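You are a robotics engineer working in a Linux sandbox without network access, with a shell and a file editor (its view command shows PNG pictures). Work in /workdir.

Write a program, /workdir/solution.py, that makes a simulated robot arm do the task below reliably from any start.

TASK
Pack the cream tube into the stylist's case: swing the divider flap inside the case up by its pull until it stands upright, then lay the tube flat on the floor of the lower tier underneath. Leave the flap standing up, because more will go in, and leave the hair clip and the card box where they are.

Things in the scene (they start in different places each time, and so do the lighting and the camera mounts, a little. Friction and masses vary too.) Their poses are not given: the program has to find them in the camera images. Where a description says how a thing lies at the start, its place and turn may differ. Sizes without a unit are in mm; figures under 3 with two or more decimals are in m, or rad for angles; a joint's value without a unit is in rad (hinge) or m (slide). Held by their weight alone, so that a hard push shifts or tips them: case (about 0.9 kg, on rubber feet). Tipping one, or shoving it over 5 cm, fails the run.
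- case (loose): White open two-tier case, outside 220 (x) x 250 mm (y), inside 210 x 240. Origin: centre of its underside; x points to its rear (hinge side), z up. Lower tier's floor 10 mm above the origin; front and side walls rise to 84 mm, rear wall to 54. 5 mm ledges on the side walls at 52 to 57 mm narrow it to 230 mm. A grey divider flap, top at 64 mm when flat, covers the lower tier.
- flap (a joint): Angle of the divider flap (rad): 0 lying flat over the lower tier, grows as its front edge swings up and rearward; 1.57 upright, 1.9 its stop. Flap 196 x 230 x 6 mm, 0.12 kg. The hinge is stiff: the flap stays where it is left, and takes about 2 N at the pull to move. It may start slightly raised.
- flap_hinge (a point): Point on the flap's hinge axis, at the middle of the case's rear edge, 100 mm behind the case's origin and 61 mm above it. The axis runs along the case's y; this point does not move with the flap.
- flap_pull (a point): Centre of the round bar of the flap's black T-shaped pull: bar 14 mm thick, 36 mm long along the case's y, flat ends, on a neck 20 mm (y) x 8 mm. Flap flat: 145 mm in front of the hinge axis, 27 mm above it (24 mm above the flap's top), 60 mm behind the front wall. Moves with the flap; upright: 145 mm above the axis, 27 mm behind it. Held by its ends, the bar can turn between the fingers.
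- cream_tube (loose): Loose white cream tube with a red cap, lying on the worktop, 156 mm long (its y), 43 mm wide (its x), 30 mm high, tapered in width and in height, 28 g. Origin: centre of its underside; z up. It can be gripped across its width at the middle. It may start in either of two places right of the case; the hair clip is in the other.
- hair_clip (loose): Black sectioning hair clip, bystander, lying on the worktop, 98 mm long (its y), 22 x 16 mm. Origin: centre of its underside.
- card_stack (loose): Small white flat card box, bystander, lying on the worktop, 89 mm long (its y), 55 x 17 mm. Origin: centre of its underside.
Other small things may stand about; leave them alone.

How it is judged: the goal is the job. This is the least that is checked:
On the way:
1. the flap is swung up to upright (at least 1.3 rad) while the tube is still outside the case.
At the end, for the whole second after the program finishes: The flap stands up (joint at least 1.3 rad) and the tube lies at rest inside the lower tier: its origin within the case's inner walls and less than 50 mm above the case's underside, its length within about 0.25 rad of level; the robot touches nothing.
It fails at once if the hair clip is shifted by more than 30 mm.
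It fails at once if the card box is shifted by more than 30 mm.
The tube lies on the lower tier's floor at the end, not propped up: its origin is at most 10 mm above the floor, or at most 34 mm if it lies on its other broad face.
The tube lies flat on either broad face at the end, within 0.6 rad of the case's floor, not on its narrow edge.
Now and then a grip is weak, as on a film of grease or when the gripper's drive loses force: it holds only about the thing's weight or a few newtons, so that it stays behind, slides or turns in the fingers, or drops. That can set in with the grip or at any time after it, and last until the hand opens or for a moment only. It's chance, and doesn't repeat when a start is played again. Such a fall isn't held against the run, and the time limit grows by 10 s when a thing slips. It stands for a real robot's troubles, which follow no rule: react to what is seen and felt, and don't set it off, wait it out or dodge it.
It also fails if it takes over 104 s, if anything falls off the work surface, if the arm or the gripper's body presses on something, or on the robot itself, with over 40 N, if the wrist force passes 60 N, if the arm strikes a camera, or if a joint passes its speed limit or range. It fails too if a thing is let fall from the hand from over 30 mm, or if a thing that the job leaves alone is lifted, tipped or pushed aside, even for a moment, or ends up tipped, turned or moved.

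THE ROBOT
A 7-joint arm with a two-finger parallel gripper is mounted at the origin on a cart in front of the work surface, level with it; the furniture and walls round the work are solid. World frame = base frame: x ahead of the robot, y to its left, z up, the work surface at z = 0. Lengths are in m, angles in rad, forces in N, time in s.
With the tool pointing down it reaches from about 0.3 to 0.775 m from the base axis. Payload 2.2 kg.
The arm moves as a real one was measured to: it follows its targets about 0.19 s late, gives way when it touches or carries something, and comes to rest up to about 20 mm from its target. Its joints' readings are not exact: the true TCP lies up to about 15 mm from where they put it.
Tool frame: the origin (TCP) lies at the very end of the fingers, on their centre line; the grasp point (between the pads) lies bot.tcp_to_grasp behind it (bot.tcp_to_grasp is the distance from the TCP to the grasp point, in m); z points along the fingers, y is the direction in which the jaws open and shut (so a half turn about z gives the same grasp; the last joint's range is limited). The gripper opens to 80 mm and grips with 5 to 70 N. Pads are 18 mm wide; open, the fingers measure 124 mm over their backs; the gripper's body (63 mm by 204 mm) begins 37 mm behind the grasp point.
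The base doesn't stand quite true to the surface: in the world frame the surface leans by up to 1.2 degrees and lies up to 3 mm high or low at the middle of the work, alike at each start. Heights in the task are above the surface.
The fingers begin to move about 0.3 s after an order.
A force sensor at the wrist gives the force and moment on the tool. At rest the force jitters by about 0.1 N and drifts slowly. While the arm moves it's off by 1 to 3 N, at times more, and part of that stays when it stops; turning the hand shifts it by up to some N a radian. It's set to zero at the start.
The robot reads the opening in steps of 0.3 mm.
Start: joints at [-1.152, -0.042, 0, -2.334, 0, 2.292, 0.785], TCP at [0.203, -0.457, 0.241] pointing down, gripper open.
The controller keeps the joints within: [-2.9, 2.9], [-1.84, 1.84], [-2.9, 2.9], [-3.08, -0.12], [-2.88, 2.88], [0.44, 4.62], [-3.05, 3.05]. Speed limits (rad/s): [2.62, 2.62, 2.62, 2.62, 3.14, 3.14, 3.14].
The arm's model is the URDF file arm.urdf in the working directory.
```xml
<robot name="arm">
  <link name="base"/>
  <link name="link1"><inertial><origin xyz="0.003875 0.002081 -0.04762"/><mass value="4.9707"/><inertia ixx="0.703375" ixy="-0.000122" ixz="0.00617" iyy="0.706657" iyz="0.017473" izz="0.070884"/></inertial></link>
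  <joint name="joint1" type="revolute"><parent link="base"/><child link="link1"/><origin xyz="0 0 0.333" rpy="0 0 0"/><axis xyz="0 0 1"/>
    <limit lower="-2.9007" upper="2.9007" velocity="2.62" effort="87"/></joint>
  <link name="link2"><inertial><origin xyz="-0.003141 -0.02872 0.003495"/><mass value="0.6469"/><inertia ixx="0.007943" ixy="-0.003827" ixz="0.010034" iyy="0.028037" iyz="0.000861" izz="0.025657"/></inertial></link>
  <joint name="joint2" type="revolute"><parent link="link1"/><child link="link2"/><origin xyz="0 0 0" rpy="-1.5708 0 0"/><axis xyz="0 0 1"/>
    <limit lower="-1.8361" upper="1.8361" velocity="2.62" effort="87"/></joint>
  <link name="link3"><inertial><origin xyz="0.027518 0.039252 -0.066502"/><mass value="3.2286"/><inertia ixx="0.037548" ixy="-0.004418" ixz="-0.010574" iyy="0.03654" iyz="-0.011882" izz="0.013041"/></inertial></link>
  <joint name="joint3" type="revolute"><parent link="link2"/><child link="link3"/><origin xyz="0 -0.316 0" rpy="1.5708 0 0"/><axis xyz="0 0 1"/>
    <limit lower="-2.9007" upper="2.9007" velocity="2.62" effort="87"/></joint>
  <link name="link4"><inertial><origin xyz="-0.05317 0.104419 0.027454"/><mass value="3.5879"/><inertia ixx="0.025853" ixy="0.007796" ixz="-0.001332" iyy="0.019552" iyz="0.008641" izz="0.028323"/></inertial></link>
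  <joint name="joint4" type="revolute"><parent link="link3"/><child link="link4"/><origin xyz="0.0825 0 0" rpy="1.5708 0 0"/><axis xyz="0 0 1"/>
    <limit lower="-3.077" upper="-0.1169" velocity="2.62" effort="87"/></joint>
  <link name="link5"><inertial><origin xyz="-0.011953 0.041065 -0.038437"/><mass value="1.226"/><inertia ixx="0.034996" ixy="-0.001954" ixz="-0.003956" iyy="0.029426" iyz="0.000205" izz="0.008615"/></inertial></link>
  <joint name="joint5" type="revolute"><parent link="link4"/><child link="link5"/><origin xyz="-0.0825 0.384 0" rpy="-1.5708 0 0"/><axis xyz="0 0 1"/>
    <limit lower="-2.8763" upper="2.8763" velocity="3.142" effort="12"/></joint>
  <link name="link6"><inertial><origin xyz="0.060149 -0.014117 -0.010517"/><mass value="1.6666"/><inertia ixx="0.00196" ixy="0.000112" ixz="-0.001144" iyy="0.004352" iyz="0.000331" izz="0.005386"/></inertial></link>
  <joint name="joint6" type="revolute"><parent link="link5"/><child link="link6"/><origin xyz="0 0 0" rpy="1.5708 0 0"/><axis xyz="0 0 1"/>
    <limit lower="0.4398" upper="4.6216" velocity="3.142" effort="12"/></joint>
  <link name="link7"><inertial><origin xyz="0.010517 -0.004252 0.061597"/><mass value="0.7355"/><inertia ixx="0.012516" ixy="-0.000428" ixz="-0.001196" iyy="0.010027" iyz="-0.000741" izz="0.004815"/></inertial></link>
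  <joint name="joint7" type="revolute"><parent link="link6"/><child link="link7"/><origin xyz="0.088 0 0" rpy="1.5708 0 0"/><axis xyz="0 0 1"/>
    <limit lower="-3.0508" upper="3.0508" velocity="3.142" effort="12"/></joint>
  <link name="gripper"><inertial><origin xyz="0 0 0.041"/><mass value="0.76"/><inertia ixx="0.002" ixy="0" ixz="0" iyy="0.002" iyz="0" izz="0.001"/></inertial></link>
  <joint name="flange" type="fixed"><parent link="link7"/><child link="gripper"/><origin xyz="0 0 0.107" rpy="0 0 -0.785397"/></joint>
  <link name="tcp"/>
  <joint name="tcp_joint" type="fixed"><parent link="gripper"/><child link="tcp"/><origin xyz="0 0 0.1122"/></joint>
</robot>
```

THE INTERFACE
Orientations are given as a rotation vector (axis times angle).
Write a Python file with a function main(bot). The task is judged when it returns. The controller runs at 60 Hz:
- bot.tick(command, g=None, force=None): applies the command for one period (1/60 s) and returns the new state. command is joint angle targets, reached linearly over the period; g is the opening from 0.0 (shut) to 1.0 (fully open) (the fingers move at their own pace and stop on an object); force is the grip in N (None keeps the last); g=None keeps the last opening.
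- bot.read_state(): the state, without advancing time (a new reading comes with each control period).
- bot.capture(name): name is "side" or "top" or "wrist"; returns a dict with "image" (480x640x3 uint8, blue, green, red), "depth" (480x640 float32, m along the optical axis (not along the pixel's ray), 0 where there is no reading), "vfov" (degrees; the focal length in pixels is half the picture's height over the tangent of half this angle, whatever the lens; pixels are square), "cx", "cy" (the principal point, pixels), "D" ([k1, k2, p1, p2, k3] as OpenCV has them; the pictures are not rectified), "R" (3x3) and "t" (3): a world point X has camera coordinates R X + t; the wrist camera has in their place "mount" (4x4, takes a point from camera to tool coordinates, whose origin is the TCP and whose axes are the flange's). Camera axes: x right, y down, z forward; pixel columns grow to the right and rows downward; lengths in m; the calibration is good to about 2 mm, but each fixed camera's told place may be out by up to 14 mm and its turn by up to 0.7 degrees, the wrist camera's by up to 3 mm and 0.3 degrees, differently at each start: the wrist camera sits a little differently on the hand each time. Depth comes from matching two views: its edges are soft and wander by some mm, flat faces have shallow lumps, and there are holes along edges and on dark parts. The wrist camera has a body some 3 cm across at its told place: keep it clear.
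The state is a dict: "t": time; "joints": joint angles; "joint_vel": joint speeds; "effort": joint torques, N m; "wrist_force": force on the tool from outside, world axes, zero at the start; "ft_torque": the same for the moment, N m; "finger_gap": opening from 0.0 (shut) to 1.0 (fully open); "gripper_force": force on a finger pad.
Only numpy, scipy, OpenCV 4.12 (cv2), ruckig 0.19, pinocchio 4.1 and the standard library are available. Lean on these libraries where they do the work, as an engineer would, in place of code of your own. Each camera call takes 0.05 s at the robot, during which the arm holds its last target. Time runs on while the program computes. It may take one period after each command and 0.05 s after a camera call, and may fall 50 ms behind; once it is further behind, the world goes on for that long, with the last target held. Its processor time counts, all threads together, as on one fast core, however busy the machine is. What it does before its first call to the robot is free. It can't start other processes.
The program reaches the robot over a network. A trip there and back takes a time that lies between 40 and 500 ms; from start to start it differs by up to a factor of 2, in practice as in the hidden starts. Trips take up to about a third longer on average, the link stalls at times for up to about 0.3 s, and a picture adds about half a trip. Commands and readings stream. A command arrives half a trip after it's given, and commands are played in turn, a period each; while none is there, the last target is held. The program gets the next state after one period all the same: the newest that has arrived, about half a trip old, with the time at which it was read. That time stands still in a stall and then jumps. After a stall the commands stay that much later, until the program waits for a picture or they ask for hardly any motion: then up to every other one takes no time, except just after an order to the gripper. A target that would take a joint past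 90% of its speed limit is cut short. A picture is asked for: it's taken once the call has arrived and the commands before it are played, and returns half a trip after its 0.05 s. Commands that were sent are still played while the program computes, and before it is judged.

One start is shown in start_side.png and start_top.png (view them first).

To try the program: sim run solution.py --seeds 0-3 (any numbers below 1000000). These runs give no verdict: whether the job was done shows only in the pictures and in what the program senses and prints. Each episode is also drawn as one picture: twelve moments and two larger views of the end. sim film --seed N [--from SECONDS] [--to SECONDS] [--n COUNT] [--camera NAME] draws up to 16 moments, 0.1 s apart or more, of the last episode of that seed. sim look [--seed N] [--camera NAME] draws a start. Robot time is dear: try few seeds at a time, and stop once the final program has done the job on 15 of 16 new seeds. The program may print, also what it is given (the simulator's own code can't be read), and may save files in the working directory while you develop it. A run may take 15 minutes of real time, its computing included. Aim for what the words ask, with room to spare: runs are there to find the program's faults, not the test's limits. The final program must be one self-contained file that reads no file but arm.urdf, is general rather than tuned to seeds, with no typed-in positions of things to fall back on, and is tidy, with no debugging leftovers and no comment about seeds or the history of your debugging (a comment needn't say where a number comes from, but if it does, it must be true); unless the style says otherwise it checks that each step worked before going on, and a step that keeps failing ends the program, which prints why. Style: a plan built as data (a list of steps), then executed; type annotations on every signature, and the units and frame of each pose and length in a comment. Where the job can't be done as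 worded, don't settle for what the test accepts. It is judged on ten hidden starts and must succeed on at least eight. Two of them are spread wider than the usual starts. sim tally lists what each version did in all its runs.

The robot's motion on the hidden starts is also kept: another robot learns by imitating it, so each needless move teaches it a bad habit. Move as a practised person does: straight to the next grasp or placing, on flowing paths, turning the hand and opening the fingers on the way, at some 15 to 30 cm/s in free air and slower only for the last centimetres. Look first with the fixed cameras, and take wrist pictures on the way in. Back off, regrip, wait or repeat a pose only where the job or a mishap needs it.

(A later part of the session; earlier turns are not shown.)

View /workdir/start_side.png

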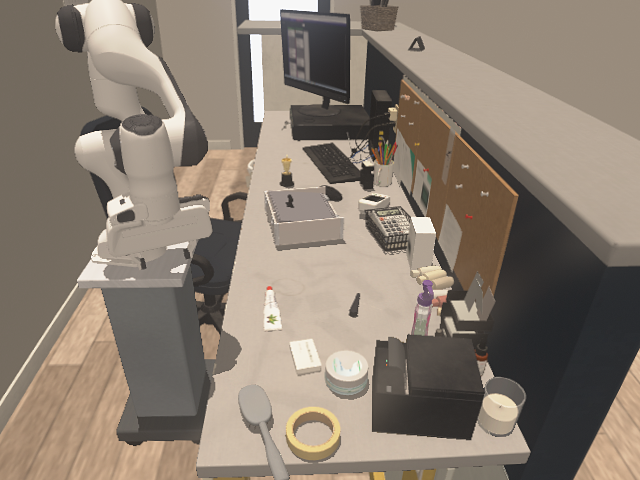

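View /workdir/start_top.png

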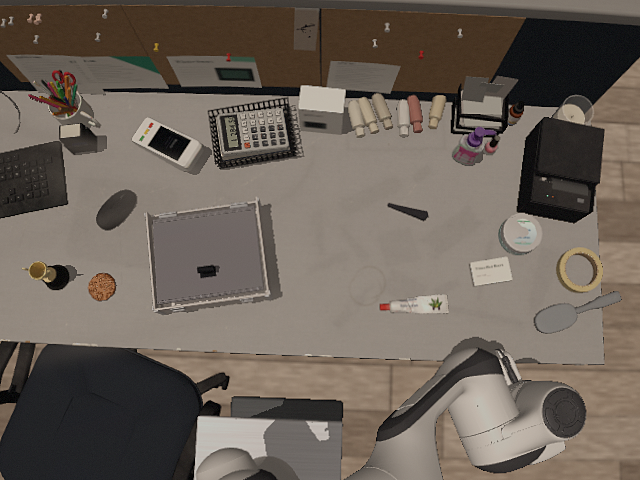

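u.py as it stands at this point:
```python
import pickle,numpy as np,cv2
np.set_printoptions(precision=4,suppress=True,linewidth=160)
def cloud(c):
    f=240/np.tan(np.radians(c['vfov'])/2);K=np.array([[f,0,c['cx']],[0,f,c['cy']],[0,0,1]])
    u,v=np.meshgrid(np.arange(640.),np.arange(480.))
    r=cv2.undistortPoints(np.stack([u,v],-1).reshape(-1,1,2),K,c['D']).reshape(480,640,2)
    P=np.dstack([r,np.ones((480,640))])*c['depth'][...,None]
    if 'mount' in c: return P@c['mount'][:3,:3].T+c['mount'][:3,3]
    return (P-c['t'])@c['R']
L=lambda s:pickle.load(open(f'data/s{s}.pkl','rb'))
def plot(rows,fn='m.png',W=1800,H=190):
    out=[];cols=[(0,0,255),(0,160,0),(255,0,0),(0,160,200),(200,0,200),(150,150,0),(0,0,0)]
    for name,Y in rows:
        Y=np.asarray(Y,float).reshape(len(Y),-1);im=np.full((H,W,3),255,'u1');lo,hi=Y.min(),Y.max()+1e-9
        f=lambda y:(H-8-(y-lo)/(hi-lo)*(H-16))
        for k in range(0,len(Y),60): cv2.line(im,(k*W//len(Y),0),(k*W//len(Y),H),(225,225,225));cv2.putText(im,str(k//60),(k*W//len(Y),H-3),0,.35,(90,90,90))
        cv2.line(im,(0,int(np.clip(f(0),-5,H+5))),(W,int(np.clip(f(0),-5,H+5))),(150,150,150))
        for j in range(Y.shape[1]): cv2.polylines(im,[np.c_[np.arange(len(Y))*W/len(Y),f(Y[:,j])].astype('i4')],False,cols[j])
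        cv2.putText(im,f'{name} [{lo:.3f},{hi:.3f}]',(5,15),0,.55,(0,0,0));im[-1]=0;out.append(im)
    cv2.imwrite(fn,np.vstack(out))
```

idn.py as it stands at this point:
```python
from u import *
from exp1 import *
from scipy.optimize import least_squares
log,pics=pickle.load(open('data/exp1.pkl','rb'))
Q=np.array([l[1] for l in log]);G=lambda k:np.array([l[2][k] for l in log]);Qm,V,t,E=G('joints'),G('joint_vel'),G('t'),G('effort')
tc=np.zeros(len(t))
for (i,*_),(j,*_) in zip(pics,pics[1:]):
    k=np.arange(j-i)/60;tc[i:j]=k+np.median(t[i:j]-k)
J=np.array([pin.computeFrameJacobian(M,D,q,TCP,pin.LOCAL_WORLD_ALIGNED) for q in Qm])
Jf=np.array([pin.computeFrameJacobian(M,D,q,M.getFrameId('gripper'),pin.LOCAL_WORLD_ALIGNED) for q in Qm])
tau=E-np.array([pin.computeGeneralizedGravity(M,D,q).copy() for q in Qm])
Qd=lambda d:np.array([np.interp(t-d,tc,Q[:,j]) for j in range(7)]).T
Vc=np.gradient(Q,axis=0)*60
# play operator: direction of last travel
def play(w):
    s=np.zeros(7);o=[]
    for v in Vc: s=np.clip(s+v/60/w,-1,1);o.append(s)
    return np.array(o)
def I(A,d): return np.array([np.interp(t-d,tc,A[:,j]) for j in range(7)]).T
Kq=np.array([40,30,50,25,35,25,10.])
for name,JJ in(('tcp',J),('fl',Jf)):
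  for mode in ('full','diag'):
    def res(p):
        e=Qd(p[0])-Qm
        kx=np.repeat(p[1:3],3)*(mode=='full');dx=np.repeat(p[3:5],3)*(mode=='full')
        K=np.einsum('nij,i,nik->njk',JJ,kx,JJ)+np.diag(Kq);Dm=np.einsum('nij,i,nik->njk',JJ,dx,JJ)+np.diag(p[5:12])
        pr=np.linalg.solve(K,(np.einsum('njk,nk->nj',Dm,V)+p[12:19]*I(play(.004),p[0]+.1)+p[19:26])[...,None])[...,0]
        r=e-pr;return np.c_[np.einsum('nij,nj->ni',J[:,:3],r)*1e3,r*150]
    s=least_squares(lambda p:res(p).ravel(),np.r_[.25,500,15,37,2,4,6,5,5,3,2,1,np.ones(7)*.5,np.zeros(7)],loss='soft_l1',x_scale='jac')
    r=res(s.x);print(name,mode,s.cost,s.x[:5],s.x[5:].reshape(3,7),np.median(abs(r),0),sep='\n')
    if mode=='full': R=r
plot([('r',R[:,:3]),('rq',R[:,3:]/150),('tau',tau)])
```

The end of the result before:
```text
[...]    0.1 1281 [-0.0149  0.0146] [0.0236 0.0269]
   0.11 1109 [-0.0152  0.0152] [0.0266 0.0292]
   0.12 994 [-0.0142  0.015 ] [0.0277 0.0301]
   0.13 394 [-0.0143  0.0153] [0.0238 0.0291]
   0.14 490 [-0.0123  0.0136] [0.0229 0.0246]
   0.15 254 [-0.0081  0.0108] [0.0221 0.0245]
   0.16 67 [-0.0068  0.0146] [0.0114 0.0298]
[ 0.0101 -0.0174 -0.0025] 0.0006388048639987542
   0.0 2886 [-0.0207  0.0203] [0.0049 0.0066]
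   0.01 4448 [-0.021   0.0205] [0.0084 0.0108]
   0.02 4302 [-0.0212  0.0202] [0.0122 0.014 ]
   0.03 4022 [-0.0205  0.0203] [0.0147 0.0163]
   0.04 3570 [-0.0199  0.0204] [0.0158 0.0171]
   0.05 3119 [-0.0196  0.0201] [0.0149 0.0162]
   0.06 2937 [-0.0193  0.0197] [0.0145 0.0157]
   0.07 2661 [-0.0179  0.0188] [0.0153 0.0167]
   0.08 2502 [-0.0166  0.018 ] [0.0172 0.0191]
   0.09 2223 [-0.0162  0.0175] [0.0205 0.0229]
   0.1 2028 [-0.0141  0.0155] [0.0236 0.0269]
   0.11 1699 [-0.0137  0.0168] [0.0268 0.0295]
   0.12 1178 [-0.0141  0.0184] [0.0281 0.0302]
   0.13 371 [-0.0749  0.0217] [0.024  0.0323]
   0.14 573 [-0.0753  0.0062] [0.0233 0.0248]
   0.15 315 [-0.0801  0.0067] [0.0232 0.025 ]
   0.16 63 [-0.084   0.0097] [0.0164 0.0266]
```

```bash
cd /workdir; cat > solution.py <<'E'
"""Swing the case's divider flap upright by its pull, then lay the cream tube in the lower tier.

Units: m, rad, s and N throughout. Frames:
  world  the robot's base frame, z up.
  case   origin at the centre of the case's underside, x to its rear, z up; z = 0 is the worktop.
  flap   origin on the hinge axis; its axes are the case's when the flap lies flat.
  tool   origin at the TCP, z along the fingers, y across the jaws; the camera is on the +x side.
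The job is the list PLAN at the end of the file.
"""
from dataclasses import dataclass, field, replace
from itertools import product
from typing import Any, Callable, Iterable, Sequence

import cv2
import numpy as np
import pinocchio as pin
from scipy.interpolate import BPoly, CubicHermiteSpline, make_interp_spline
from scipy.ndimage import convolve1d
from scipy.optimize import least_squares

Array = np.ndarray
# A pose of the arm, world frame: TCP x, y, z (m); yaw of the tool's x (rad); lean of the wrist
# toward the camera's side (rad); the elbow's offset to the left of the line from base to TCP (m).
Pose = np.ndarray
YAW, LEAN, ELBOW = 3, 4, 5
UP = np.array([0.0, 0.0, 1.0, 0.0, 0.0, 0.0])  # change of a Pose per m of rise, world frame

# The case. Boxes are (centre, half size); m, case frame.
CASE_SIZE = (0.220, 0.250)
FLOOR_Z = 0.010
FRONT_WALL_X = -0.105  # inner face
UPRIGHT_FLAP_X = 0.097  # the face toward the lower tier
HINGE = np.array([0.100, 0.0, 0.061])
CASE_BOXES = np.array([  # each also stands for its mirror image in y
    [[0.0, 0.0, 0.005], [0.110, 0.125, 0.005]],  # floor
    [[-0.1075, 0.0, 0.042], [0.0025, 0.125, 0.042]],  # front wall
    [[0.1075, 0.0, 0.027], [0.0025, 0.125, 0.027]],  # rear wall
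    [[0.0, 0.1225, 0.042], [0.110, 0.0025, 0.042]],  # side wall
    [[0.0, 0.1175, 0.0545], [0.105, 0.0025, 0.0025]],  # ledge
])
# The flap; m, flap frame.
FLAP_BOXES = np.array([
    [[-0.098, 0.0, 0.0], [0.098, 0.115, 0.003]],  # plate
    [[-0.145, 0.0, 0.012], [0.004, 0.010, 0.010]],  # neck of the pull
])
BAR = np.array([-0.145, 0.0, 0.027])
BAR_RADIUS, BAR_LENGTH = 0.007, 0.036
SWING_TO = 1.61  # rad; a little past upright, as the arm gives way to the stiff hinge
STANDING = 1.45  # rad; the least flap angle that is taken for upright

# The tube; m. Its ridge is the height of its top above its underside, by distance from the cap's tip.
TUBE_LENGTH = 0.156
RIDGE_AT = np.arange(0.03, 0.145, 0.01)
RIDGE_HEIGHT = np.array([30, 29, 27, 23, 19, 17, 16, 16, 17, 16, 14, 11]) / 1000

# The hand; m, tool frame.
FULL_GAP = 0.080
OPEN_GAP = 0.058  # opening with which the pull and the tube are approached and left
CAMERA_REACH = 0.097  # x of the far side of the wrist camera's body
BAR_DEPTH = 0.007  # the bar's axis is held this far behind the TCP
GRIP_HEIGHT = 0.003  # TCP above the tube's underside
GRIP_SHIFT = 0.004  # TCP from the tube's middle toward the cap
GRIP_FORCE = 20.0  # N

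# Motion.
DT = 1 / 60  # s
FAST, MEDIUM, SLOW = 0.27, 0.14, 0.05  # m/s
TURN_RATE, ELBOW_RATE = 1.5, 0.2  # rad/s, m/s
HOVER = 0.085  # m, world z: wrist pictures are taken this far above a grasp
CARRY_Z = 0.150  # m, case frame: height of the TCP over the case
ROOM = 0.022  # m, wanted between the robot and the case on free paths
BUMP = 12.0  # N, change of the wrist force that stops a move
ATTEMPTS = 4  # per step


class StepFailed(Exception):
    """A step did not have its effect; the message says why."""


# ------------------------------------------------------------------------------------- geometry

def transform(frame: pin.SE3, points: Array) -> Array:
    """Points (m) given in `frame`, expressed in the frame's parent."""
    return points @ frame.rotation.T + frame.translation


def box_distance(points: Array, boxes: Array) -> Array:
    """Signed distance (m) from each point to the nearest box or its mirror image in y."""
    mirrored = (points[:, 0], np.abs(points[:, 1]), points[:, 2])
    over = np.array([np.abs(mirrored[i] - boxes[:, 0, i, None]) - boxes[:, 1, i, None] for i in range(3)])
    return (np.sqrt((np.maximum(over, 0) ** 2).sum(0)) + np.minimum(over.max(0), 0)).min(0)


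def flap_frame(angle: float) -> pin.SE3:
    """The flap frame in the case frame at a flap angle (rad)."""
    return pin.SE3(pin.rpy.rpyToMatrix(0.0, angle, 0.0), HINGE)


@dataclass(frozen=True)
class Case:
    frame: pin.SE3  # the case frame in the world frame
    flap: float  # rad

    @property
    def yaw(self) -> float:
        """Heading of the case's x (rad, world frame)."""
        return float(pin.rpy.matrixToRpy(self.frame.rotation)[2])

    def local(self, points: Array) -> Array:
        """World points in the case frame (m)."""
        return transform(self.frame.inverse(), points)

    def pose(self, point: Sequence[float], lean: float = 0.0) -> Pose:
        """The TCP at a point (m, case frame), with the jaws along the case's y, the camera to the rear."""
        return np.r_[transform(self.frame, np.asarray(point)), self.yaw, lean, 0.0]

    def distance(self, points: Array, worktop: bool = True) -> Array:
        """Signed distance (m) of world points from the case, its flap and, if asked, the worktop."""
        in_case = self.local(points)
        in_flap = transform(flap_frame(self.flap).inverse(), in_case)
        x, y, z = (in_flap - BAR).T
        parts = [box_distance(in_case, CASE_BOXES), box_distance(in_flap, FLAP_BOXES),
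                 np.maximum(np.sqrt(x * x + z * z) - BAR_RADIUS, np.abs(y) - BAR_LENGTH / 2)]
        return np.min(parts + [in_case[:, 2]] if worktop else parts, axis=0)


@dataclass(frozen=True)
class Tube:
    centre: Array  # of its underside; m, world frame
    yaw: float  # rad, world frame: heading from cap to tail
    pitch: float  # rad, positive with the tail up
    flat: bool  # lies on a broad face on the worktop or on the case's floor
    inside: bool  # its centre is within the case's walls


# ----------------------------------------------------------------------------------- perception

@dataclass(frozen=True)
class View:
    points: Array  # rows x columns x 3; m, world frame
    colour: Array  # rows x columns x 3; blue, green, red
    valid: Array  # rows x columns; has depth and is no part of the fingers
    noise: float  # m, scale of the depth errors


def unproject(shot: dict[str, Any], stride: int) -> Array:
    """The point (m, camera frame) at every stride-th pixel of a picture."""
    depth = shot["depth"]
    focal = depth.shape[0] / 2 / np.tan(np.radians(shot["vfov"]) / 2)
    matrix = np.array([[focal, 0, shot["cx"]], [0, focal, shot["cy"]], [0, 0, 1]])
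    rows, columns = np.mgrid[:depth.shape[0]:stride, :depth.shape[1]:stride].astype(np.float32)
    rays = cv2.undistortPoints(np.dstack([columns, rows]).reshape(-1, 1, 2), matrix, np.asarray(shot["D"]))
    return np.dstack([rays.reshape(*rows.shape, 2), np.ones(rows.shape)]) * depth[::stride, ::stride, None]


def fixed_view(shot: dict[str, Any]) -> View:
    """A fixed camera's picture as world points."""
    return View((unproject(shot, 1) - shot["t"]) @ shot["R"], shot["image"], shot["depth"] > 0, 0.003)


def wrist_view(shot: dict[str, Any], tool: pin.SE3) -> View:
    """A wrist picture as world points; `tool` is the tool frame in the world frame."""
    in_tool = transform(pin.SE3(np.asarray(shot["mount"])), unproject(shot, 2))
    fingers = (in_tool[..., 0] < 0.016) & (in_tool[..., 2] < 0.015)  # m, tool frame
    valid = (shot["depth"][::2, ::2] > 0) & ~fingers
    return View(transform(tool, in_tool), shot["image"][::2, ::2], valid, 0.0015)


def thin(points: Array, count: int) -> Array:
    """At most `count` of the points, drawn evenly."""
    return points[np.random.default_rng(0).choice(len(points), min(count, len(points)), replace=False)]


def find_case(view: View) -> Case:
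    """Search the worktop for a raised rectangle of the case's size, and fit the case to it."""
    corner, cell, shape = np.array([0.15, -0.65]), 0.008, (90, 162)  # search grid; m, world frame
    points = thin(view.points[view.valid], 100000)
    cells = np.rint((points[:, :2] - corner) / cell).astype(int)
    keep = ((cells >= 0) & (cells < shape)).all(1) & (points[:, 2] > 0.04) & (points[:, 2] < 0.16)
    raised = np.zeros(shape, np.float32)
    raised[tuple(cells[keep].T)] = 1
    raised = cv2.morphologyEx(raised, cv2.MORPH_CLOSE, np.ones((3, 3)))
    x, y = np.mgrid[-25:26, -25:26] * cell
    matches = []
    for yaw in np.arange(-0.78, 0.79, 0.06):
        beyond = np.maximum(np.abs(x * np.cos(yaw) + y * np.sin(yaw)) - CASE_SIZE[0] / 2,
                            np.abs(y * np.cos(yaw) - x * np.sin(yaw)) - CASE_SIZE[1] / 2)
        body, border = beyond < 0, (beyond > 0.005) & (beyond < 0.03)
        scores = cv2.filter2D(raised, -1, body / body.sum() - border / border.sum(), borderType=cv2.BORDER_CONSTANT)
        _, score, _, (column, row) = cv2.minMaxLoc(scores)
        matches.append((score, yaw, row, column))
    score, yaw, row, column = max(matches)
    if score < 0.65:
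        raise StepFailed("the case is not to be seen")
    frame = pin.SE3(pin.rpy.rpyToMatrix(0.0, 0.0, yaw), np.r_[corner + cell * np.array([row, column]), 0.0])
    return fit_case(view, with_seen_flap(view, Case(frame, 0.0)))


def with_seen_flap(view: View, case: Case) -> Case:
    """The case with its flap at the angle about the hinge at which most points are seen."""
    x, y, z = (case.local(view.points[view.valid]) - HINGE).T
    radius = np.sqrt(x * x + z * z)
    swept = (np.abs(y) < 0.09) & (radius > 0.07) & (radius < 0.20)  # m, case frame, from the hinge
    counts, edges = np.histogram(np.arctan2(z[swept], -x[swept]), np.arange(-0.25, 2.1, 0.1))
    if counts.max() < 40:
        raise StepFailed("the flap is not to be seen")
    return replace(case, flap=max(0.0, edges[counts.argmax()] + 0.05))


def fit_case(view: View, guess: Case) -> Case:
    """Fit worktop, case and flap to a view. What the view doesn't show stays as guessed."""
    points = thin(view.points[view.valid], 40000)
    points = points[np.abs(guess.local(points)[:, :2]).max(1) < 0.8]
    points = points[np.abs(guess.distance(points)) < 0.04]
    high = guess.local(points)[:, 2] > 0.03
    points = np.vstack([thin(points[high], 2200), thin(points[~high], 800)])
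    if len(points) < 300:
        raise StepFailed("neither the case nor the worktop is in view")

    def moved(change: Array) -> Case:
        return Case(guess.frame * pin.exp6(change[:6]), guess.flap + change[6])

    def misfit(change: Array, sample: Array) -> Array:
        return np.r_[moved(change).distance(sample), 0.3 * change[:3], 0.05 * change[3:]]

    change = np.zeros(7)  # shift (m) and turn (rad) in the case frame, flap angle (rad)
    for sample, scale in ((thin(points, 800), 0.012), (points, view.noise)):
        change = least_squares(misfit, change, args=(sample,), loss="cauchy", f_scale=scale,
                               x_scale=[0.01] * 3 + [0.05] * 4, ftol=1e-3, max_nfev=15).x
    return moved(change)


def find_tube(view: View, case: Case) -> Tube | None:
    """The tube, if it is in view: a red cap with a pale body of the right shape. `case` fits the view."""
    blue, green, red = cv2.split(view.colour.astype(np.float32))
    reddish = view.valid & (red > 1.7 * np.maximum(blue, green)) & (red > 45)
    _, labels, stats, _ = cv2.connectedComponentsWithStats(reddish.astype(np.uint8))
    pale = view.points[view.valid & (red > 50)]
    found = []
    for label in np.argsort(-stats[1:, cv2.CC_STAT_AREA])[:12] + 1:
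        cap = view.points[labels == label]
        middle = np.median(cap, axis=0)
        size = np.median(np.linalg.norm(cap - middle, axis=1))
        if len(cap) < 12 or not 0.003 < size < 0.012 or not 0.005 < case.local(middle)[2] < 0.17:
            continue
        near = pale[np.abs(pale[:, 1] - middle[1]) < TUBE_LENGTH]
        near = thin(near[np.linalg.norm(near - middle, axis=1) < TUBE_LENGTH], 15000)
        match = fit_tube(cap, thin(near[case.distance(near) > 0.003 + view.noise], 2500), case)
        if match:
            found.append(match)
    return min(found, key=lambda match: match[0])[1] if found else None


def fit_tube(cap: Array, loose: Array, case: Case) -> tuple[float, Tube] | None:
    """The misfit (m) and the tube that runs from the cap's points through loose points (m, world frame)."""
    origin = np.median(cap, axis=0)
    loose = loose - origin
    radius = np.linalg.norm(loose, axis=1)
    axes = thin((loose / np.maximum(radius, 1e-6)[:, None])[radius > 0.08], 80)
    if len(axes) < 30:
        return None
    reach = loose @ axes.T
    within = (reach > 0.015) & (radius[:, None] ** 2 - reach ** 2 < 0.027 ** 2)
    body = loose[within[:, within.sum(0).argmax()]]
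    yaw = np.arctan2(body[:, 1].mean(), body[:, 0].mean())
    pitch = np.arctan2(body[:, 2].mean() + 0.005, np.linalg.norm(body[:, :2].mean(0)))

    # Cross-sections in a rough tube frame (m): origin on the cap, x toward the tail, z up.
    turn = pin.rpy.rpyToMatrix(0.0, -pitch, yaw)
    body = body @ turn
    tip = max(np.percentile((cap - origin) @ turn[:, 0], 3), -0.014)
    sections = [body[np.abs(body[:, 0] - tip - at) < 0.005] for at in RIDGE_AT]
    seen = np.flatnonzero([len(section) >= 6 for section in sections])
    if len(seen) < 8:
        return None
    right, left = np.array([np.percentile(sections[i][:, 1], [2, 98]) for i in seen]).T
    underside = np.array([np.percentile(sections[i][:, 2], 90) for i in seen]) - RIDGE_HEIGHT[seen]
    along = RIDGE_AT[seen] - TUBE_LENGTH / 2
    sideways, upward = np.polyfit(along, (left + right) / 2, 1), np.polyfit(along, underside, 1)
    width = np.median(left - right)
    misfit = np.std(underside - np.polyval(upward, along)) + np.std((left + right) / 2 - np.polyval(sideways, along))
    if misfit > 0.008 or not 0.012 < width < 0.046:
        return None
    centre = origin + turn @ [tip + TUBE_LENGTH / 2, sideways[1], upward[1]]
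    yaw, pitch = yaw + sideways[0] / np.cos(pitch), pitch + upward[0]

    x, y, z = case.local(centre)
    inside = bool(abs(x) < CASE_SIZE[0] / 2 and abs(y) < CASE_SIZE[1] / 2)
    support = FLOOR_Z if inside else 0.0
    flat = bool(z - support < 0.009 and abs(pitch) < 0.15 and width > 0.026)
    if flat:
        centre, pitch = transform(case.frame, np.array([x, y, support])), 0.0
    return misfit + abs(width - 0.036) + (0.0 if flat else 0.01), Tube(centre, yaw, pitch, flat, inside)


def held_tube_end(view: View, tool: pin.SE3, case: Case) -> Array | None:
    """The end of the held tube on the camera's side (m, tool frame), if it is in view."""
    points = view.points[view.valid]
    in_tool = transform(tool.inverse(), points)
    near = (np.abs(in_tool[:, 1]) < 0.015) & (np.linalg.norm(in_tool, axis=1) < 0.13)
    on_tube = in_tool[near][case.distance(points[near]) > 0.008]
    if len(on_tube) < 200:
        return None
    radius = np.hypot(on_tube[:, 0], on_tube[:, 2])
    return np.median(on_tube[radius > np.percentile(radius, 96)], axis=0)


# -------------------------------------------------------------------------------------- the arm

@dataclass(frozen=True)
class Leg:
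    """A Bezier curve that starts where the last leg ended and ends at its last pose."""
    poses: Sequence[Pose]
    speed: float  # m/s


Route = list[Leg]


def sample_route(start: Pose, route: Route, per_leg: int) -> Array:
    """The start and `per_leg` poses along each leg."""
    poses = [start]
    for leg in route:
        curve = BPoly(np.array([poses[-1], *leg.poses])[:, None], [0, 1])
        poses.extend(curve(np.arange(1, per_leg + 1) / per_leg))
    return np.array(poses)


def time_route(start: Pose, route: Route) -> Array:
    """A pose for each control period, with the corners and the changes of speed rounded off."""
    per_leg, window = 40, np.hanning(31)
    poses = sample_route(start, route, per_leg)
    steps = np.abs(np.diff(poses, axis=0))
    durations = np.max([np.linalg.norm(steps[:, :3], axis=1) / np.repeat([leg.speed for leg in route], per_leg),
                        steps[:, YAW] / TURN_RATE, 2 * steps[:, LEAN] / TURN_RATE,
                        steps[:, ELBOW] / ELBOW_RATE], axis=0)
    times = np.r_[0, np.cumsum(durations + 1e-6)]
    ticks = np.arange(-13 * DT, times[-1] + 15 * DT, DT).clip(0, times[-1])
    return convolve1d(make_interp_spline(times, poses, k=1)(ticks), window / window.sum(), axis=0, mode="nearest")


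class Kinematics:
    # Spheres (x, y, z, radius; m) that cover the wrist in link 5's frame, hand and held tube in the tool frame.
    WRIST = np.array([[0, y, 0, 0.056] for y in (0.0, 0.04, 0.08)] + [[0, 0.07, -0.08, 0.055], [0, 0.05, -0.16, 0.06]])
    HAND = np.array([[0.081, -0.017, -0.091, 0.017]]
                    + [[0, y, z, 0.013] for y in (-0.035, 0.035) for z in (-0.01, -0.03)]
                    + [[0, y, z, 0.027] for y in np.linspace(-0.08, 0.08, 7) for z in (-0.068, -0.1)]
                    + [[0, 0, z, 0.048] for z in (-0.14, -0.19, -0.24)])
    TUBE = np.array([[x, 0, -0.01, 0.018] for x in np.linspace(-0.062, 0.066, 6)])
    # The arm's controller as a spring and damper at the joints and at the flange, against joint friction.
    JOINT_SPRING = np.diag([40.0, 30, 50, 25, 35, 25, 10])  # N m/rad
    JOINT_DAMPER = np.diag([4.0, 6, 5, 5, 3, 2, 1])  # N m s/rad
    FLANGE_SPRING = np.diag([400.0] * 3 + [15.0] * 3)  # N/m, N m/rad
    FLANGE_DAMPER = np.diag([37.0] * 3 + [2.0] * 3)  # N s/m, N m s/rad
    FRICTION = np.array([0.6, 0.8, 0.6, 0.8, 0.6, 0.7, 0.37])  # N m
    LAG = 0.11  # s, left to every joint alike

    def __init__(self) -> None:
        self.model = pin.buildModelFromUrdf("arm.urdf")
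        self.data = self.model.createData()
        self.tcp, self.flange = self.model.getFrameId("tcp"), self.model.getFrameId("gripper")

    def tool(self, joints: Array) -> pin.SE3:
        """The tool frame in the world frame at joint angles (rad)."""
        pin.forwardKinematics(self.model, self.data, joints)
        return pin.updateFramePlacement(self.model, self.data, self.tcp).copy()

    def solve(self, pose: Pose, joints: Array, iterations: int = 25) -> Array:
        """Joint angles (rad) for a pose, searched from `joints`."""
        turn = pin.rpy.rpyToMatrix(np.pi, pose[LEAN], pose[YAW])
        left = np.array([-pose[1], pose[0], 0.0]) / np.hypot(pose[0], pose[1])
        for _ in range(iterations):
            tool = self.tool(joints)
            error = np.concatenate([pose[:3] - tool.translation, pin.log3(turn @ tool.rotation.T),
                                    [pose[ELBOW] - left @ self.data.oMi[4].translation]])
            if np.abs(error).max() < 2e-5:
                break
            pin.computeJointJacobians(self.model, self.data)
            jacobian = np.vstack([pin.getFrameJacobian(self.model, self.data, self.tcp, pin.LOCAL_WORLD_ALIGNED),
                                  left @ pin.getJointJacobian(self.model, self.data, 4, pin.LOCAL_WORLD_ALIGNED)[:3]])
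            step = np.linalg.solve(jacobian.T @ jacobian + 1e-4 * np.eye(7), jacobian.T @ error)
            joints = joints + step / max(1.0, np.abs(step).max() / 0.4)
        return joints

    def comfortable(self, joints: Array) -> bool:
        """Whether the joints (rad) are inside their ranges and the elbow is well short of straight."""
        spare = np.minimum(joints - self.model.lowerPositionLimit, self.model.upperPositionLimit - joints)
        return bool(spare.min() > 0.08 and joints[3] < -0.95)

    def spheres(self, joints: Array, holding: bool) -> Array:
        """The covering spheres (x, y, z, radius; m, world frame) at joint angles (rad)."""
        hand = np.vstack([self.HAND, self.TUBE]) if holding else self.HAND
        centres = [transform(self.tool(joints), hand[:, :3]), transform(self.data.oMi[5], self.WRIST[:, :3])]
        return np.column_stack([np.vstack(centres), np.concatenate([hand[:, 3], self.WRIST[:, 3]])])

    def lead(self, joints: Array, speeds: Array, senses: Array) -> Array:
        """How far (rad) the targets must lead joints moving at `speeds` (rad/s) in `senses` (-1 to 1)."""
        jacobian = pin.computeFrameJacobian(self.model, self.data, joints, self.flange, pin.LOCAL_WORLD_ALIGNED)
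        spring = self.JOINT_SPRING + jacobian.T @ self.FLANGE_SPRING @ jacobian
        damper = self.JOINT_DAMPER + jacobian.T @ self.FLANGE_DAMPER @ jacobian
        return np.linalg.solve(spring, damper @ speeds + self.FRICTION * senses) - self.LAG * speeds


class Arm:
    """Streams smooth, guarded motion to the robot and reads its senses."""

    def __init__(self, bot: Any) -> None:
        self.kinematics = Kinematics()
        self.bot = bot
        self.state = bot.read_state()
        self.joints = np.array(self.state["joints"])  # rad, as planned
        tool = self.tool
        self.pose = np.r_[tool.translation, pin.rpy.matrixToRpy(tool.rotation)[[2, 1]], 0.0]  # as planned
        self.trail = [self.pose] * 60  # the poses planned in the last second
        self.senses = np.zeros(7)  # the way each joint last moved, -1 to 1
        self.trim = np.zeros(3)  # m, world frame: added to the TCP's targets
        self.error = np.zeros(3)  # m, world frame: from the TCP to its planned path
        self.opening = FULL_GAP  # m, as ordered

    @property
    def tool(self) -> pin.SE3:
        """The tool frame in the world frame, as the joints read."""
        return self.kinematics.tool(np.asarray(self.state["joints"]))

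    @property
    def gap(self) -> float:
        """The opening of the fingers (m)."""
        return self.state["finger_gap"] * FULL_GAP

    def reached(self) -> Pose:
        """The planned pose that the arm, which runs late, was at when it was last read."""
        due = np.array(self.trail[-45:-12])
        return due[np.linalg.norm(due[:, :3] - self.tool.translation, axis=1).argmin()]

    def tick(self, pose: Pose, free: bool = True) -> None:
        """Command a pose for one period. While the hand is free and slow, trim away its error."""
        joints = self.kinematics.solve(pose + np.r_[self.trim, 0, 0, 0], self.joints, 3)
        step = joints - self.joints
        self.senses = np.clip(self.senses + np.clip(step / 0.004, -0.2, 0.2), -1, 1)
        target = joints + self.kinematics.lead(joints, step / DT, self.senses)
        self.state = self.bot.tick(target, self.opening / FULL_GAP, GRIP_FORCE)
        self.joints, self.pose, self.trail = joints, pose, self.trail[1:] + [pose]
        self.error = self.reached()[:3] - self.tool.translation
        speed = np.linalg.norm(self.trail[-20][:3] - self.trail[-40][:3]) / (20 * DT)
        if free and speed < 1.1 * MEDIUM:
            self.trim = np.clip(self.trim + 1.3 * DT * np.clip(self.error, -0.008, 0.008), -0.025, 0.025)

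    def move(self, route: Route, holding: str = "", free: bool = True, limit: float = BUMP) -> None:
        """Follow a route. Stop and fail if the force changes by `limit` (N) or the thing held is lost."""
        force, gap = np.array(self.state["wrist_force"]), self.gap
        pressed = 0
        for pose in time_route(self.pose, route):
            self.tick(pose, free)
            pressed = pressed + 1 if np.linalg.norm(self.state["wrist_force"] - force) > limit else 0
            if pressed >= 3:
                self.brake(self.reached())
                raise StepFailed("the hand met resistance")
            if holding and self.gap < 0.6 * gap:
                self.brake(pose + 8 * (pose - self.trail[-2]))
                raise StepFailed(f"the {holding} slipped out of the fingers")

    def brake(self, rest: Pose) -> None:
        """Come smoothly to rest at a pose close by."""
        ticks = 20
        curve = CubicHermiteSpline([0, ticks], [self.pose, rest], [self.pose - self.trail[-2], np.zeros(6)])
        for pose in curve(np.arange(1, ticks + 1)):
            self.tick(pose, free=False)

    def grip(self) -> float:
        """Shut the fingers and return the gap (m) at which they stop."""
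        self.opening, before = 0.0, self.gap
        gap, since = before, self.state["t"]
        for _ in range(180):
            self.tick(self.pose, free=self.gap > before - 0.002)
            if abs(self.gap - gap) > 0.0005:
                gap, since = self.gap, self.state["t"]
            if gap < before - 0.002 and self.state["t"] - since > 0.08:
                break
        return self.gap

    def release(self) -> None:
        """Open the fingers and return as soon as they have let go."""
        self.opening, loose = OPEN_GAP, min(self.gap + 0.003, OPEN_GAP - 0.003)
        for _ in range(180):
            if self.gap > loose:
                return
            self.tick(self.pose, free=False)
        raise StepFailed("the fingers don't open")

    def look(self, camera: str) -> View:
        """Take a picture; for the wrist camera the arm first catches up with its target."""
        for _ in range(8 if camera == "wrist" else 0):
            self.tick(self.pose)
        shot = self.bot.capture(camera)
        self.state = self.bot.read_state()
        self.trail = [self.pose] * len(self.trail)
        return wrist_view(shot, self.tool) if camera == "wrist" else fixed_view(shot)


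# ------------------------------------------------------------------------------ poses and routes

@dataclass
class Job:
    """What the steps know and hand on to each other."""
    arm: Arm
    home: Pose  # where the arm started, out of the top camera's way
    case: Case = field(init=False)  # the best estimate
    case_from_top: Case = field(init=False)  # as the top camera, which is a little off, has it
    tube: Tube = field(init=False)
    grasp: Pose = field(init=False)  # on the tube
    lay: Pose = field(init=False)  # at which the tube lies on the case's floor
    flap_seen_up: bool = False


def clearance(job: Job, start: Pose, route: Route, holding: bool = False) -> float:
    """The least distance (m) between robot and case along a route; -inf if the arm can't follow it."""
    kinematics, joints, spheres = job.arm.kinematics, job.arm.joints, []
    for pose in np.linspace(job.arm.pose, start, 4)[1:]:
        joints = kinematics.solve(pose, joints, 6)
    for pose in sample_route(start, route, 14)[1:]:
        joints = kinematics.solve(pose, joints, 3)
        if not kinematics.comfortable(joints):
            return -np.inf
        spheres.append(kinematics.spheres(joints, holding))
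    spheres = np.vstack(spheres)
    return float((job.case.distance(spheres[:, :3], worktop=False) - spheres[:, 3]).min())


def roomiest[T](options: Iterable[tuple[float, T]]) -> tuple[float, T]:
    """Of (clearance in m, choice) in order of preference, the first with room, or else with nearly the most."""
    tried = []
    for option in options:
        if option[0] >= ROOM:
            return option
        tried.append(option)
    most = max(room for room, _ in tried)
    return next(option for option in tried if option[0] >= most - 0.002)


def travel_route(job: Job, start: Pose, goal: Pose) -> Route:
    """One curve for the empty hand that comes down on the goal, no higher than the flap demands."""
    def arc(rise: float, descent: float) -> tuple[float, Route]:
        route = [Leg([0.85 * start + 0.15 * goal + rise * UP, goal + descent * UP, goal], FAST)]
        return clearance(job, start, route), route

    room, route = roomiest(arc(*heights) for heights in  # m, world z
                           ((0, 0.03), (0.04, 0.06), (0.06, 0.14), (0.08, 0.24), (0.2, 0.1), (0.3, 0.2)))
    if room < 0:
        raise StepFailed("there is no clear way for the hand")
    return route


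def carry_route(job: Job, grasp: Pose) -> tuple[float, Route]:
    """The clearance (m) and the route from a grasp up, round the front of the flap and over the case.

    The hand turns late, so that a tube that drops short of the case lies end-on to the wall,
    where there is room to grip it again.
    """
    x, y, z = job.case.local(grasp[:3])
    lifted = grasp + 0.05 * UP
    high = grasp + max(CARRY_Z + 0.02 - z, 0.07) * UP
    over = job.case.pose([-0.028, 0.0, CARRY_Z])

    def through(gate_x: float, gate_y: float) -> tuple[float, Route]:  # m, case frame
        gate = job.case.pose([gate_x, gate_y, CARRY_Z + 0.01])
        gate[YAW], gate[ELBOW] = 0.7 * grasp[YAW] + 0.3 * over[YAW], grasp[ELBOW] / 2
        curve = Leg([high, gate, over], FAST)
        return clearance(job, lifted, [curve], holding=True), [Leg([lifted], MEDIUM), curve]

    return roomiest(through(*gate) for gate in
                    ((min(x / 2, -0.03), y / 2), (-0.06, 0.7 * y), (-0.09, y), (-0.13, 1.3 * y)))


def choose_grasp(job: Job, elbows: Sequence[float]) -> Pose:
    """A grasp across the tube that keeps the arm clear of case and flap; `elbows` are offsets (m) to try.

    Square on the middle with the camera over the tail is preferred. The other grasps are for a tube
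    that has fallen close to a wall or onto it.
    """
    tube = job.tube
    axes = pin.rpy.rpyToMatrix(0.0, -tube.pitch, tube.yaw)

    def grasp(skew: float, shift: float, turn: float, elbow: float) -> tuple[float, Pose]:
        point = tube.centre + axes @ [shift - GRIP_SHIFT, 0.0, GRIP_HEIGHT]
        pose = np.r_[point, heading(turn + skew), -tube.pitch * np.cos(turn), elbow]
        room = clearance(job, pose + HOVER * UP, [Leg([pose], SLOW)])
        if room > 0 and tube.flat:
            room = min(room, carry_route(job, pose)[0])
        return room + (0.0 if skew or shift or turn != turns[0] else 0.002), pose

    def heading(turn: float) -> float:  # rad, world frame
        return float(np.angle(np.exp(1j * (tube.yaw + turn))))

    turns = sorted((0.0, np.pi), key=lambda turn: abs(heading(turn) + 1.0))
    room, pose = roomiest(grasp(0.0, 0.0, turns[0], elbow) for elbow in elbows)
    if room < ROOM / 3:
        others = product((0.0, 0.3, -0.3), (0.0, 0.018, -0.012), turns, {elbows[0], elbows[-1]})
        room, pose = roomiest(grasp(*choice) for choice in others)
    if room < 0:
        raise StepFailed("the tube lies where the hand has no room to grip it")
    return pose


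def pull_pose(case: Case, angle: float, last_lean: float) -> Pose:
    """The grasp on the ends of the pull's bar at a flap angle; `last_lean` is the lean when upright (rad)."""
    lean = last_lean * angle / SWING_TO
    return case.pose(transform(flap_frame(angle), BAR) - BAR_DEPTH * np.array([np.sin(lean), 0, np.cos(lean)]), lean)


def above_pull(case: Case) -> Pose:
    """The pose from which the pull is looked at and to which the hand leaves it."""
    return case.pose(transform(flap_frame(case.flap), BAR) + [0.015 * np.sin(case.flap), 0.0, HOVER])


def swing_lean(job: Job) -> float:
    """How far (rad) the hand can lean rearward at the upright flap, to keep its body off the flap's edge."""
    kinematics = job.arm.kinematics
    for lean in np.arange(0.42, 0.1, -0.03):
        if kinematics.comfortable(kinematics.solve(pull_pose(job.case, SWING_TO, lean), job.arm.joints)):
            return float(lean)
    raise StepFailed("the upright flap's pull is out of reach")


def tube_from_top(job: Job, view: View) -> Tube:
    """The tube in a top view, corrected by what the wrist camera has shown of the top camera's error."""
    tube = find_tube(view, job.case_from_top)
    if tube is None:
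        raise StepFailed("the tube is not to be seen")
    return replace(tube, centre=tube.centre + job.case.frame.translation - job.case_from_top.frame.translation)


# ------------------------------------------------------------------------------------ the steps

def survey(job: Job) -> None:
    view = job.arm.look("top")
    job.case = job.case_from_top = find_case(view)
    job.tube = tube_from_top(job, view)


def reach_pull(job: Job) -> None:
    arm = job.arm
    arm.opening = OPEN_GAP
    goal = above_pull(job.case)
    if np.linalg.norm(goal[:3] - arm.pose[:3]) > 0.02:
        arm.move(travel_route(job, arm.pose, goal))
    view = arm.look("wrist")
    job.case = fit_case(view, with_seen_flap(view, job.case))
    bar = transform(job.case.frame * flap_frame(job.case.flap), BAR)
    if np.sum(np.linalg.norm(view.points[view.valid] - bar, axis=1) < 2 * BAR_RADIUS) < 20:
        raise StepFailed("the pull is not where the case puts it")


def grip_pull(job: Job) -> None:
    arm = job.arm
    grasp = pull_pose(job.case, job.case.flap, swing_lean(job))
    near = 0.8 * grasp + 0.2 * above_pull(job.case)
    arm.move([Leg([(near + above_pull(job.case)) / 2, near], MEDIUM), Leg([grasp], SLOW)])
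    if abs(arm.grip() - BAR_LENGTH) > 0.004:
        raise StepFailed(f"the fingers shut to {arm.gap * 1000:.0f} mm, not on the ends of the bar")


def swing_flap(job: Job) -> None:
    arm, lean = job.arm, swing_lean(job)
    angles = np.linspace(job.case.flap, SWING_TO, 25)[1:]
    arc = np.array([pull_pose(job.case, angle, lean) for angle in angles])
    try:
        arm.move([Leg([pose], MEDIUM) for pose in arc], holding="pull", free=False, limit=1.5 * BUMP)
    finally:
        job.case = replace(job.case, flap=angles[np.linalg.norm(arc[:, :3] - arm.pose[:3], axis=1).argmin()])


def reach_tube(job: Job) -> None:
    arm = job.arm
    job.grasp = choose_grasp(job, elbows=(0.0, -0.07, -0.14, -0.2))
    goal = job.grasp + HOVER * UP
    if arm.opening == 0.0:
        clear = above_pull(job.case)
        route = [Leg([clear], MEDIUM)] + travel_route(job, clear, goal)
        arm.release()
    else:
        route = travel_route(job, arm.pose, goal)
    arm.move(route)


def check_flap(job: Job) -> None:
    view = job.arm.look("top")
    seen = fit_case(view, with_seen_flap(view, job.case_from_top))
    job.case = Case(job.case.frame * job.case_from_top.frame.inverse() * seen.frame, seen.flap)
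    job.case_from_top = seen
    job.flap_seen_up = seen.flap >= STANDING
    if not job.flap_seen_up:
        raise StepFailed(f"the flap stands at only {seen.flap:.2f} rad")


def grip_tube(job: Job) -> None:
    arm = job.arm
    view = arm.look("wrist")
    tube = find_tube(view, fit_case(view, job.case))
    if tube is None:
        raise StepFailed("the tube is not under the hand")
    job.tube = tube
    job.grasp = grasp = choose_grasp(job, elbows=(arm.pose[ELBOW],))
    arm.move([Leg([grasp + 0.06 * UP, grasp + 0.02 * UP], MEDIUM), Leg([grasp], SLOW)])
    if not 0.012 < arm.grip() < 0.047:
        raise StepFailed(f"the fingers shut to {arm.gap * 1000:.0f} mm, not on the tube")


def carry_tube(job: Job) -> None:
    arm = job.arm
    arm.move(carry_route(job, job.grasp)[1], holding="tube")
    view = arm.look("wrist")
    job.case = replace(fit_case(view, job.case), flap=job.case.flap)
    end = held_tube_end(view, arm.tool, job.case)
    if arm.gap < 0.008:
        raise StepFailed("the tube slipped out of the fingers")
    # The tube's reach to the rear and to the front of the TCP (m); share the room left before wall and flap.
    rearward = TUBE_LENGTH / 2 if end is None else np.hypot(end[0], end[2])
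    foremost = FRONT_WALL_X + TUBE_LENGTH - rearward
    rearmost = UPRIGHT_FLAP_X - max(rearward, CAMERA_REACH)
    job.lay = job.case.pose([min((foremost + rearmost) / 2, rearmost - 0.004), 0.0, FLOOR_Z + GRIP_HEIGHT])


def lay_tube(job: Job) -> None:
    lay = job.lay
    job.arm.move([Leg([lay + 0.12 * UP, lay + 0.09 * UP], MEDIUM), Leg([lay + 0.02 * UP], MEDIUM),
                  Leg([lay], SLOW)], holding="tube")


def withdraw(job: Job) -> None:
    """Let go, rise clear of the walls and see where the tube lies."""
    arm = job.arm
    arm.release()
    rise = CARRY_Z - job.case.local(arm.pose[:3])[2]
    if rise > 0.02:
        above = arm.pose + rise * UP
        above[LEAN] = 0.0
        arm.move([Leg([0.7 * arm.pose + 0.3 * above], MEDIUM), Leg([above], FAST)], limit=2 * BUMP)
    view = arm.look("wrist")
    tube = find_tube(view, fit_case(view, job.case))
    if tube is None:
        arm.move(travel_route(job, arm.pose, job.home))
        tube = tube_from_top(job, arm.look("top"))
    job.tube = tube


def check_tube(job: Job) -> None:
    if not tube_is_packed(job):
        raise StepFailed("the tube does not lie flat on the floor of the case")


def leave_pull(job: Job) -> None:
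    job.arm.release()
    job.arm.move([Leg([job.arm.pose + 0.04 * UP, above_pull(job.case)], MEDIUM)], limit=2 * BUMP)


def tube_is_packed(job: Job) -> bool:
    return job.tube.inside and job.tube.flat


def flap_is_checked(job: Job) -> bool:
    return job.flap_seen_up


# ------------------------------------------------------------------------------------- the plan

@dataclass(frozen=True)
class Step:
    name: str
    action: Callable[[Job], None]  # raises StepFailed unless it worked
    retry_from: str  # the step to go back to after a failure
    recover: Callable[[Job], None] | None = None  # done before going back
    skip_if: Callable[[Job], bool] | None = None


PLAN = [
    Step("survey", survey, "survey"),
    Step("reach the pull", reach_pull, "reach the pull"),
    Step("grip the pull", grip_pull, "reach the pull", recover=leave_pull),
    Step("swing the flap up", swing_flap, "reach the pull", recover=leave_pull),
    Step("reach the tube", reach_tube, "reach the tube", skip_if=tube_is_packed),
    Step("check the flap", check_flap, "reach the pull", skip_if=flap_is_checked),
    Step("grip the tube", grip_tube, "reach the tube", recover=withdraw, skip_if=tube_is_packed),
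    Step("carry the tube", carry_tube, "reach the tube", recover=withdraw, skip_if=tube_is_packed),
    Step("lay the tube down", lay_tube, "reach the tube", recover=withdraw, skip_if=tube_is_packed),
    Step("withdraw", withdraw, "withdraw", skip_if=tube_is_packed),
    Step("check the tube", check_tube, "reach the tube"),
]


def execute(plan: list[Step], job: Job) -> None:
    """Run the steps in turn, going back after a failure; raise StepFailed when one keeps failing."""
    names = [step.name for step in plan]
    failures = dict.fromkeys(names, 0)
    index = 0
    while index < len(plan):
        step = plan[index]
        try:
            if not (step.skip_if and step.skip_if(job)):
                step.action(job)
            index += 1
        except StepFailed as reason:
            failures[step.name] += 1
            if failures[step.name] == ATTEMPTS:
                raise StepFailed(f"'{step.name}' failed {ATTEMPTS} times: {reason}") from reason
            print(f"{job.arm.state['t']:.1f} s: '{step.name}' failed: {reason}")
            if step.recover:
                step.recover(job)
            index = names.index(step.retry_from)


def main(bot: Any) -> None:
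    cv2.setNumThreads(1)
    arm = Arm(bot)
    job = Job(arm, home=arm.pose)
    try:
        execute(PLAN, job)
    except StepFailed as reason:
        print(f"Gave up: {reason}")
    else:
        print(f"Done: the flap stands at {job.case.flap:.2f} rad and the tube lies flat in the lower tier.")
E
cat > t1.py <<'E'
from u import *
import solution as S,time,pinocchio as pin
for s in range(12):
    t0=time.process_time();v=S.fixed_view(L(s)['top']);t1=time.process_time();c=S.find_case(v);t2=time.process_time();tb=S.find_tube(v,c);t3=time.process_time()
    print(s,c.frame.translation,pin.rpy.matrixToRpy(c.frame.rotation),round(c.flap,3),tb and (tb.centre,round(tb.yaw,2),tb.flat),np.diff([t0,t1,t2,t3]))
    if s==0:c0=c
log,pics=pickle.load(open('data/exp1.pkl','rb'));K=S.Kinematics();rng=np.random.default_rng(0)
for i,a,sh,b in pics[1:]:
    v=S.wrist_view(sh,K.tool(b['joints']))
    for k in range(5):
        g=S.Case(c0.frame*pin.exp6(rng.uniform(-1,1,6)*[.025,.025,.012,.01,.01,.04]*(k>0)),c0.flap)
        t0=time.process_time();c=S.fit_case(v,S.with_seen_flap(v,g) if i<800 else g);t1=time.process_time()
        print(i,c.frame.translation,pin.rpy.matrixToRpy(c.frame.rotation),round(c.flap,3),S.find_tube(v,c),round(t1-t0,3),round(time.process_time()-t1,3))
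    if i<800:
        X=S.transform((c.frame*S.flap_frame(c.flap)).inverse(),v.points[v.valid])-S.BAR;X=X[(np.linalg.norm(X,axis=1)<.03)&(X[:,2]>-.002)];print('  bar',np.percentile(X,[2,98],axis=0).T.ravel())
E
OMP_NUM_THREADS=1 OPENBLAS_NUM_THREADS=1 python3 t1.py
```

```text
0 [0.54   0.0403 0.0106] [-0.0046 -0.0556  0.061 ] 0.055 None [0.0621 0.1145 0.0256]
1 [0.5579 0.0887 0.0003] [ 0.0108  0.0079 -0.0409] 0.177 (array([ 0.5764, -0.2247, -0.0033]), np.float64(-1.31), True) [0.0337 0.1003 0.0333]
2 [0.4982 0.1289 0.0196] [ 0.0096 -0.0403 -0.1032] 0.113 None [0.032  0.0886 0.0377]
3 [ 0.5595 -0.0672  0.0157] [-0.0203 -0.0393  0.023 ] -0.015 (array([ 0.867 , -0.4872,  0.0862]), np.float64(1.61), False) [0.0325 0.0938 0.0421]
4 [ 0.5313  0.0006 -0.0088] [ 0.001   0.0061 -0.2182] 0.144 (array([ 0.5272, -0.2989, -0.0094]), np.float64(-1.67), True) [0.0325 0.1334 0.0396]
5 [ 0.5461  0.0909 -0.0016] [ 0.0007  0.0083 -0.1725] 0.13 (array([ 0.6693, -0.2207, -0.0032]), np.float64(-1.57), True) [0.0317 0.0919 0.0397]
6 [0.5641 0.1447 0.0092] [-0.0271 -0.0348  0.1156] 0.081 (array([ 0.8662, -0.4823,  0.088 ]), np.float64(1.57), False) [0.0309 0.096  0.0444]
7 [0.541  0.1036 0.0122] [ 0.0121 -0.0577 -0.2709] -0.005 (array([ 0.5464, -0.2875,  0.0139]), np.float64(-1.17), True) [0.0328 0.0947 0.0368]
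8 [0.4378 0.2155 0.013 ] [-0.0108 -0.0478  0.2001] 0.102 (array([ 0.4144, -0.2996,  0.0124]), np.float64(-1.87), True) [0.0325 0.0903 0.0375]
9 [0.5543 0.1411 0.0087] [-0.0075 -0.0554  0.004 ] 0.089 (array([ 0.3711, -0.3162,  0.0018]), np.float64(-2.07), True) [0.0327 0.1044 0.0322]
10 [ 0.466  -0.0038  0.0072] [ 0.0193 -0.0591 -0.2137] 0.124 (array([ 0.4367, -0.3093,  0.0035]), np.float64(-1.81), True) [0.0306 0.0915 0.0334]
11 [0.5039 0.0174 0.0008] [-0.003   0.0132 -0.2926] 0.043 (array([ 0.4662, -0.3204,  0.001 ]), np.float64(-1.22), True) [0.031  0.1011 0.0538]
213 [0.5419 0.031  0.0108] [-0.0039 -0.0356  0.0562] 0.093 None 0.046 0.002
213 [0.5416 0.0356 0.0109] [-0.0044 -0.0354  0.0558] 0.093 None 0.032 0.002
213 [0.5402 0.0311 0.0074] [-0.0015 -0.015   0.0584] 0.069 None 0.046 0.002
213 [0.5396 0.0313 0.0064] [ 0.0001 -0.0091  0.059 ] 0.107 None 0.037 0.002
213 [0.5403 0.031  0.0074] [-0.0018 -0.0151  0.059 ] 0.069 None 0.048 0.003
  bar [-0.005   0.0068 -0.0164  0.0169 -0.0008  0.0078]
332 [0.5406 0.0354 0.011 ] [-0.0053 -0.0339  0.0503] 0.092 None 0.03 0.003
332 [0.5391 0.0355 0.0074] [-0.0014 -0.0147  0.053 ] 0.069 None 0.048 0.003
332 [0.5408 0.0314 0.011 ] [-0.0054 -0.034   0.0551] 0.092 None 0.037 0.003
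332 [0.5424 0.0322 0.0129] [-0.0091 -0.043   0.0312] 0.051 None 0.058 0.003
332 [0.5426 0.0289 0.0111] [-0.0052 -0.0334  0.0193] 0.09 None 0.072 0.003
  bar [-0.0059  0.0043 -0.0149  0.0172 -0.0019  0.0017]
481 [0.5398 0.0324 0.0114] [-0.0049 -0.0339  0.0517] 0.09 None 0.034 0.002
481 [0.5382 0.0325 0.0075] [-0.0011 -0.0157  0.0563] 0.068 None 0.042 0.002
481 [0.5394 0.0473 0.0114] [-0.0052 -0.0334  0.0129] 0.089 None 0.044 0.002
481 [0.5447 0.0323 0.0138] [-0.0104 -0.0422  0.0575] 0.044 None 0.041 0.002
481 [0.5402 0.0321 0.0137] [-0.0108 -0.0429  0.0571] 0.045 None 0.037 0.002
  bar [-0.0036  0.0087 -0.0173  0.0161 -0.0016  0.0058]
658 [0.54   0.0305 0.0036] [-0.01   -0.0155  0.0551] 0.069 None 0.035 0.005
658 [0.5401 0.0316 0.0036] [-0.01   -0.015   0.0544] 0.069 None 0.04 0.004
658 [0.5447 0.0278 0.0032] [-0.0091 -0.0144  0.0535] 0.106 None 0.042 0.004
658 [0.5403 0.0275 0.0036] [-0.0099 -0.0158  0.0529] 0.069 None 0.048 0.004
658 [0.5446 0.032  0.0036] [-0.0098 -0.015   0.0503] 0.067 None 0.032 0.005
  bar [-0.0171  0.0022 -0.0212  0.0117 -0.0014  0.0074]
832 [ 0.5405  0.0401 -0.003 ] [-0.0181 -0.0086  0.0607] 0.055 Tube(centre=array([ 0.5753, -0.344 ,  0.004 ]), yaw=np.float64(-1.8031810625871023), pitch=0.0, flat=True, inside=False) 0.024 0.01
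832 [ 0.5609  0.0277 -0.0026] [-0.0183 -0.009   0.0649] 0.055 Tube(centre=array([ 0.5753, -0.344 ,  0.0041]), yaw=np.float64(-1.8031815367126658), pitch=0.0, flat=True, inside=False) 0.022 0.01
832 [ 0.5558  0.0442 -0.0031] [-0.0186 -0.0085  0.0707] 0.055 Tube(centre=array([ 0.5753, -0.344 ,  0.0041]), yaw=np.float64(-1.8031842342464184), pitch=0.0, flat=True, inside=False) 0.023 0.01
832 [ 0.5636  0.0347 -0.0027] [-0.0179 -0.0091  0.0324] 0.055 Tube(centre=array([ 0.5753, -0.344 ,  0.004 ]), yaw=np.float64(-1.8031810625871023), pitch=0.0, flat=True, inside=False) 0.024 0.01
832 [ 0.5345  0.0604 -0.0036] [-0.0188 -0.0084  0.0872] 0.055 Tube(centre=array([ 0.5753, -0.344 ,  0.0041]), yaw=np.float64(-1.8031842342464184), pitch=0.0, flat=True, inside=False) 0.025 0.01
959 [ 0.5405  0.0401 -0.0028] [-0.0181 -0.0092  0.0607] 0.055 Tube(centre=array([ 0.5735, -0.3455,  0.0043]), yaw=np.float64(-1.800477170980565), pitch=0.0, flat=True, inside=False) 0.024 0.01
959 [ 0.5635  0.0227 -0.0023] [-0.0181 -0.0092  0.0547] 0.055 Tube(centre=array([ 0.5735, -0.3455,  0.0043]), yaw=np.float64(-1.8004786773718051), pitch=0.0, flat=True, inside=False) 0.025 0.011
959 [ 0.538   0.0638 -0.0032] [-0.0183 -0.0084  0.0896] 0.055 Tube(centre=array([ 0.5735, -0.3455,  0.0043]), yaw=np.float64(-1.8004786773718051), pitch=0.0, flat=True, inside=False) 0.028 0.01
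959 [ 0.5596  0.0417 -0.0028] [-0.0182 -0.0094  0.0355] 0.055 Tube(centre=array([ 0.5735, -0.3455,  0.0043]), yaw=np.float64(-1.8004786773718051), pitch=0.0, flat=True, inside=False) 0.023 0.01
959 [ 0.5582  0.0571 -0.0031] [-0.0186 -0.0088  0.0807] 0.055 Tube(centre=array([ 0.5735, -0.3455,  0.0043]), yaw=np.float64(-1.800477170980565), pitch=0.0, flat=True, inside=False) 0.027 0.01
```

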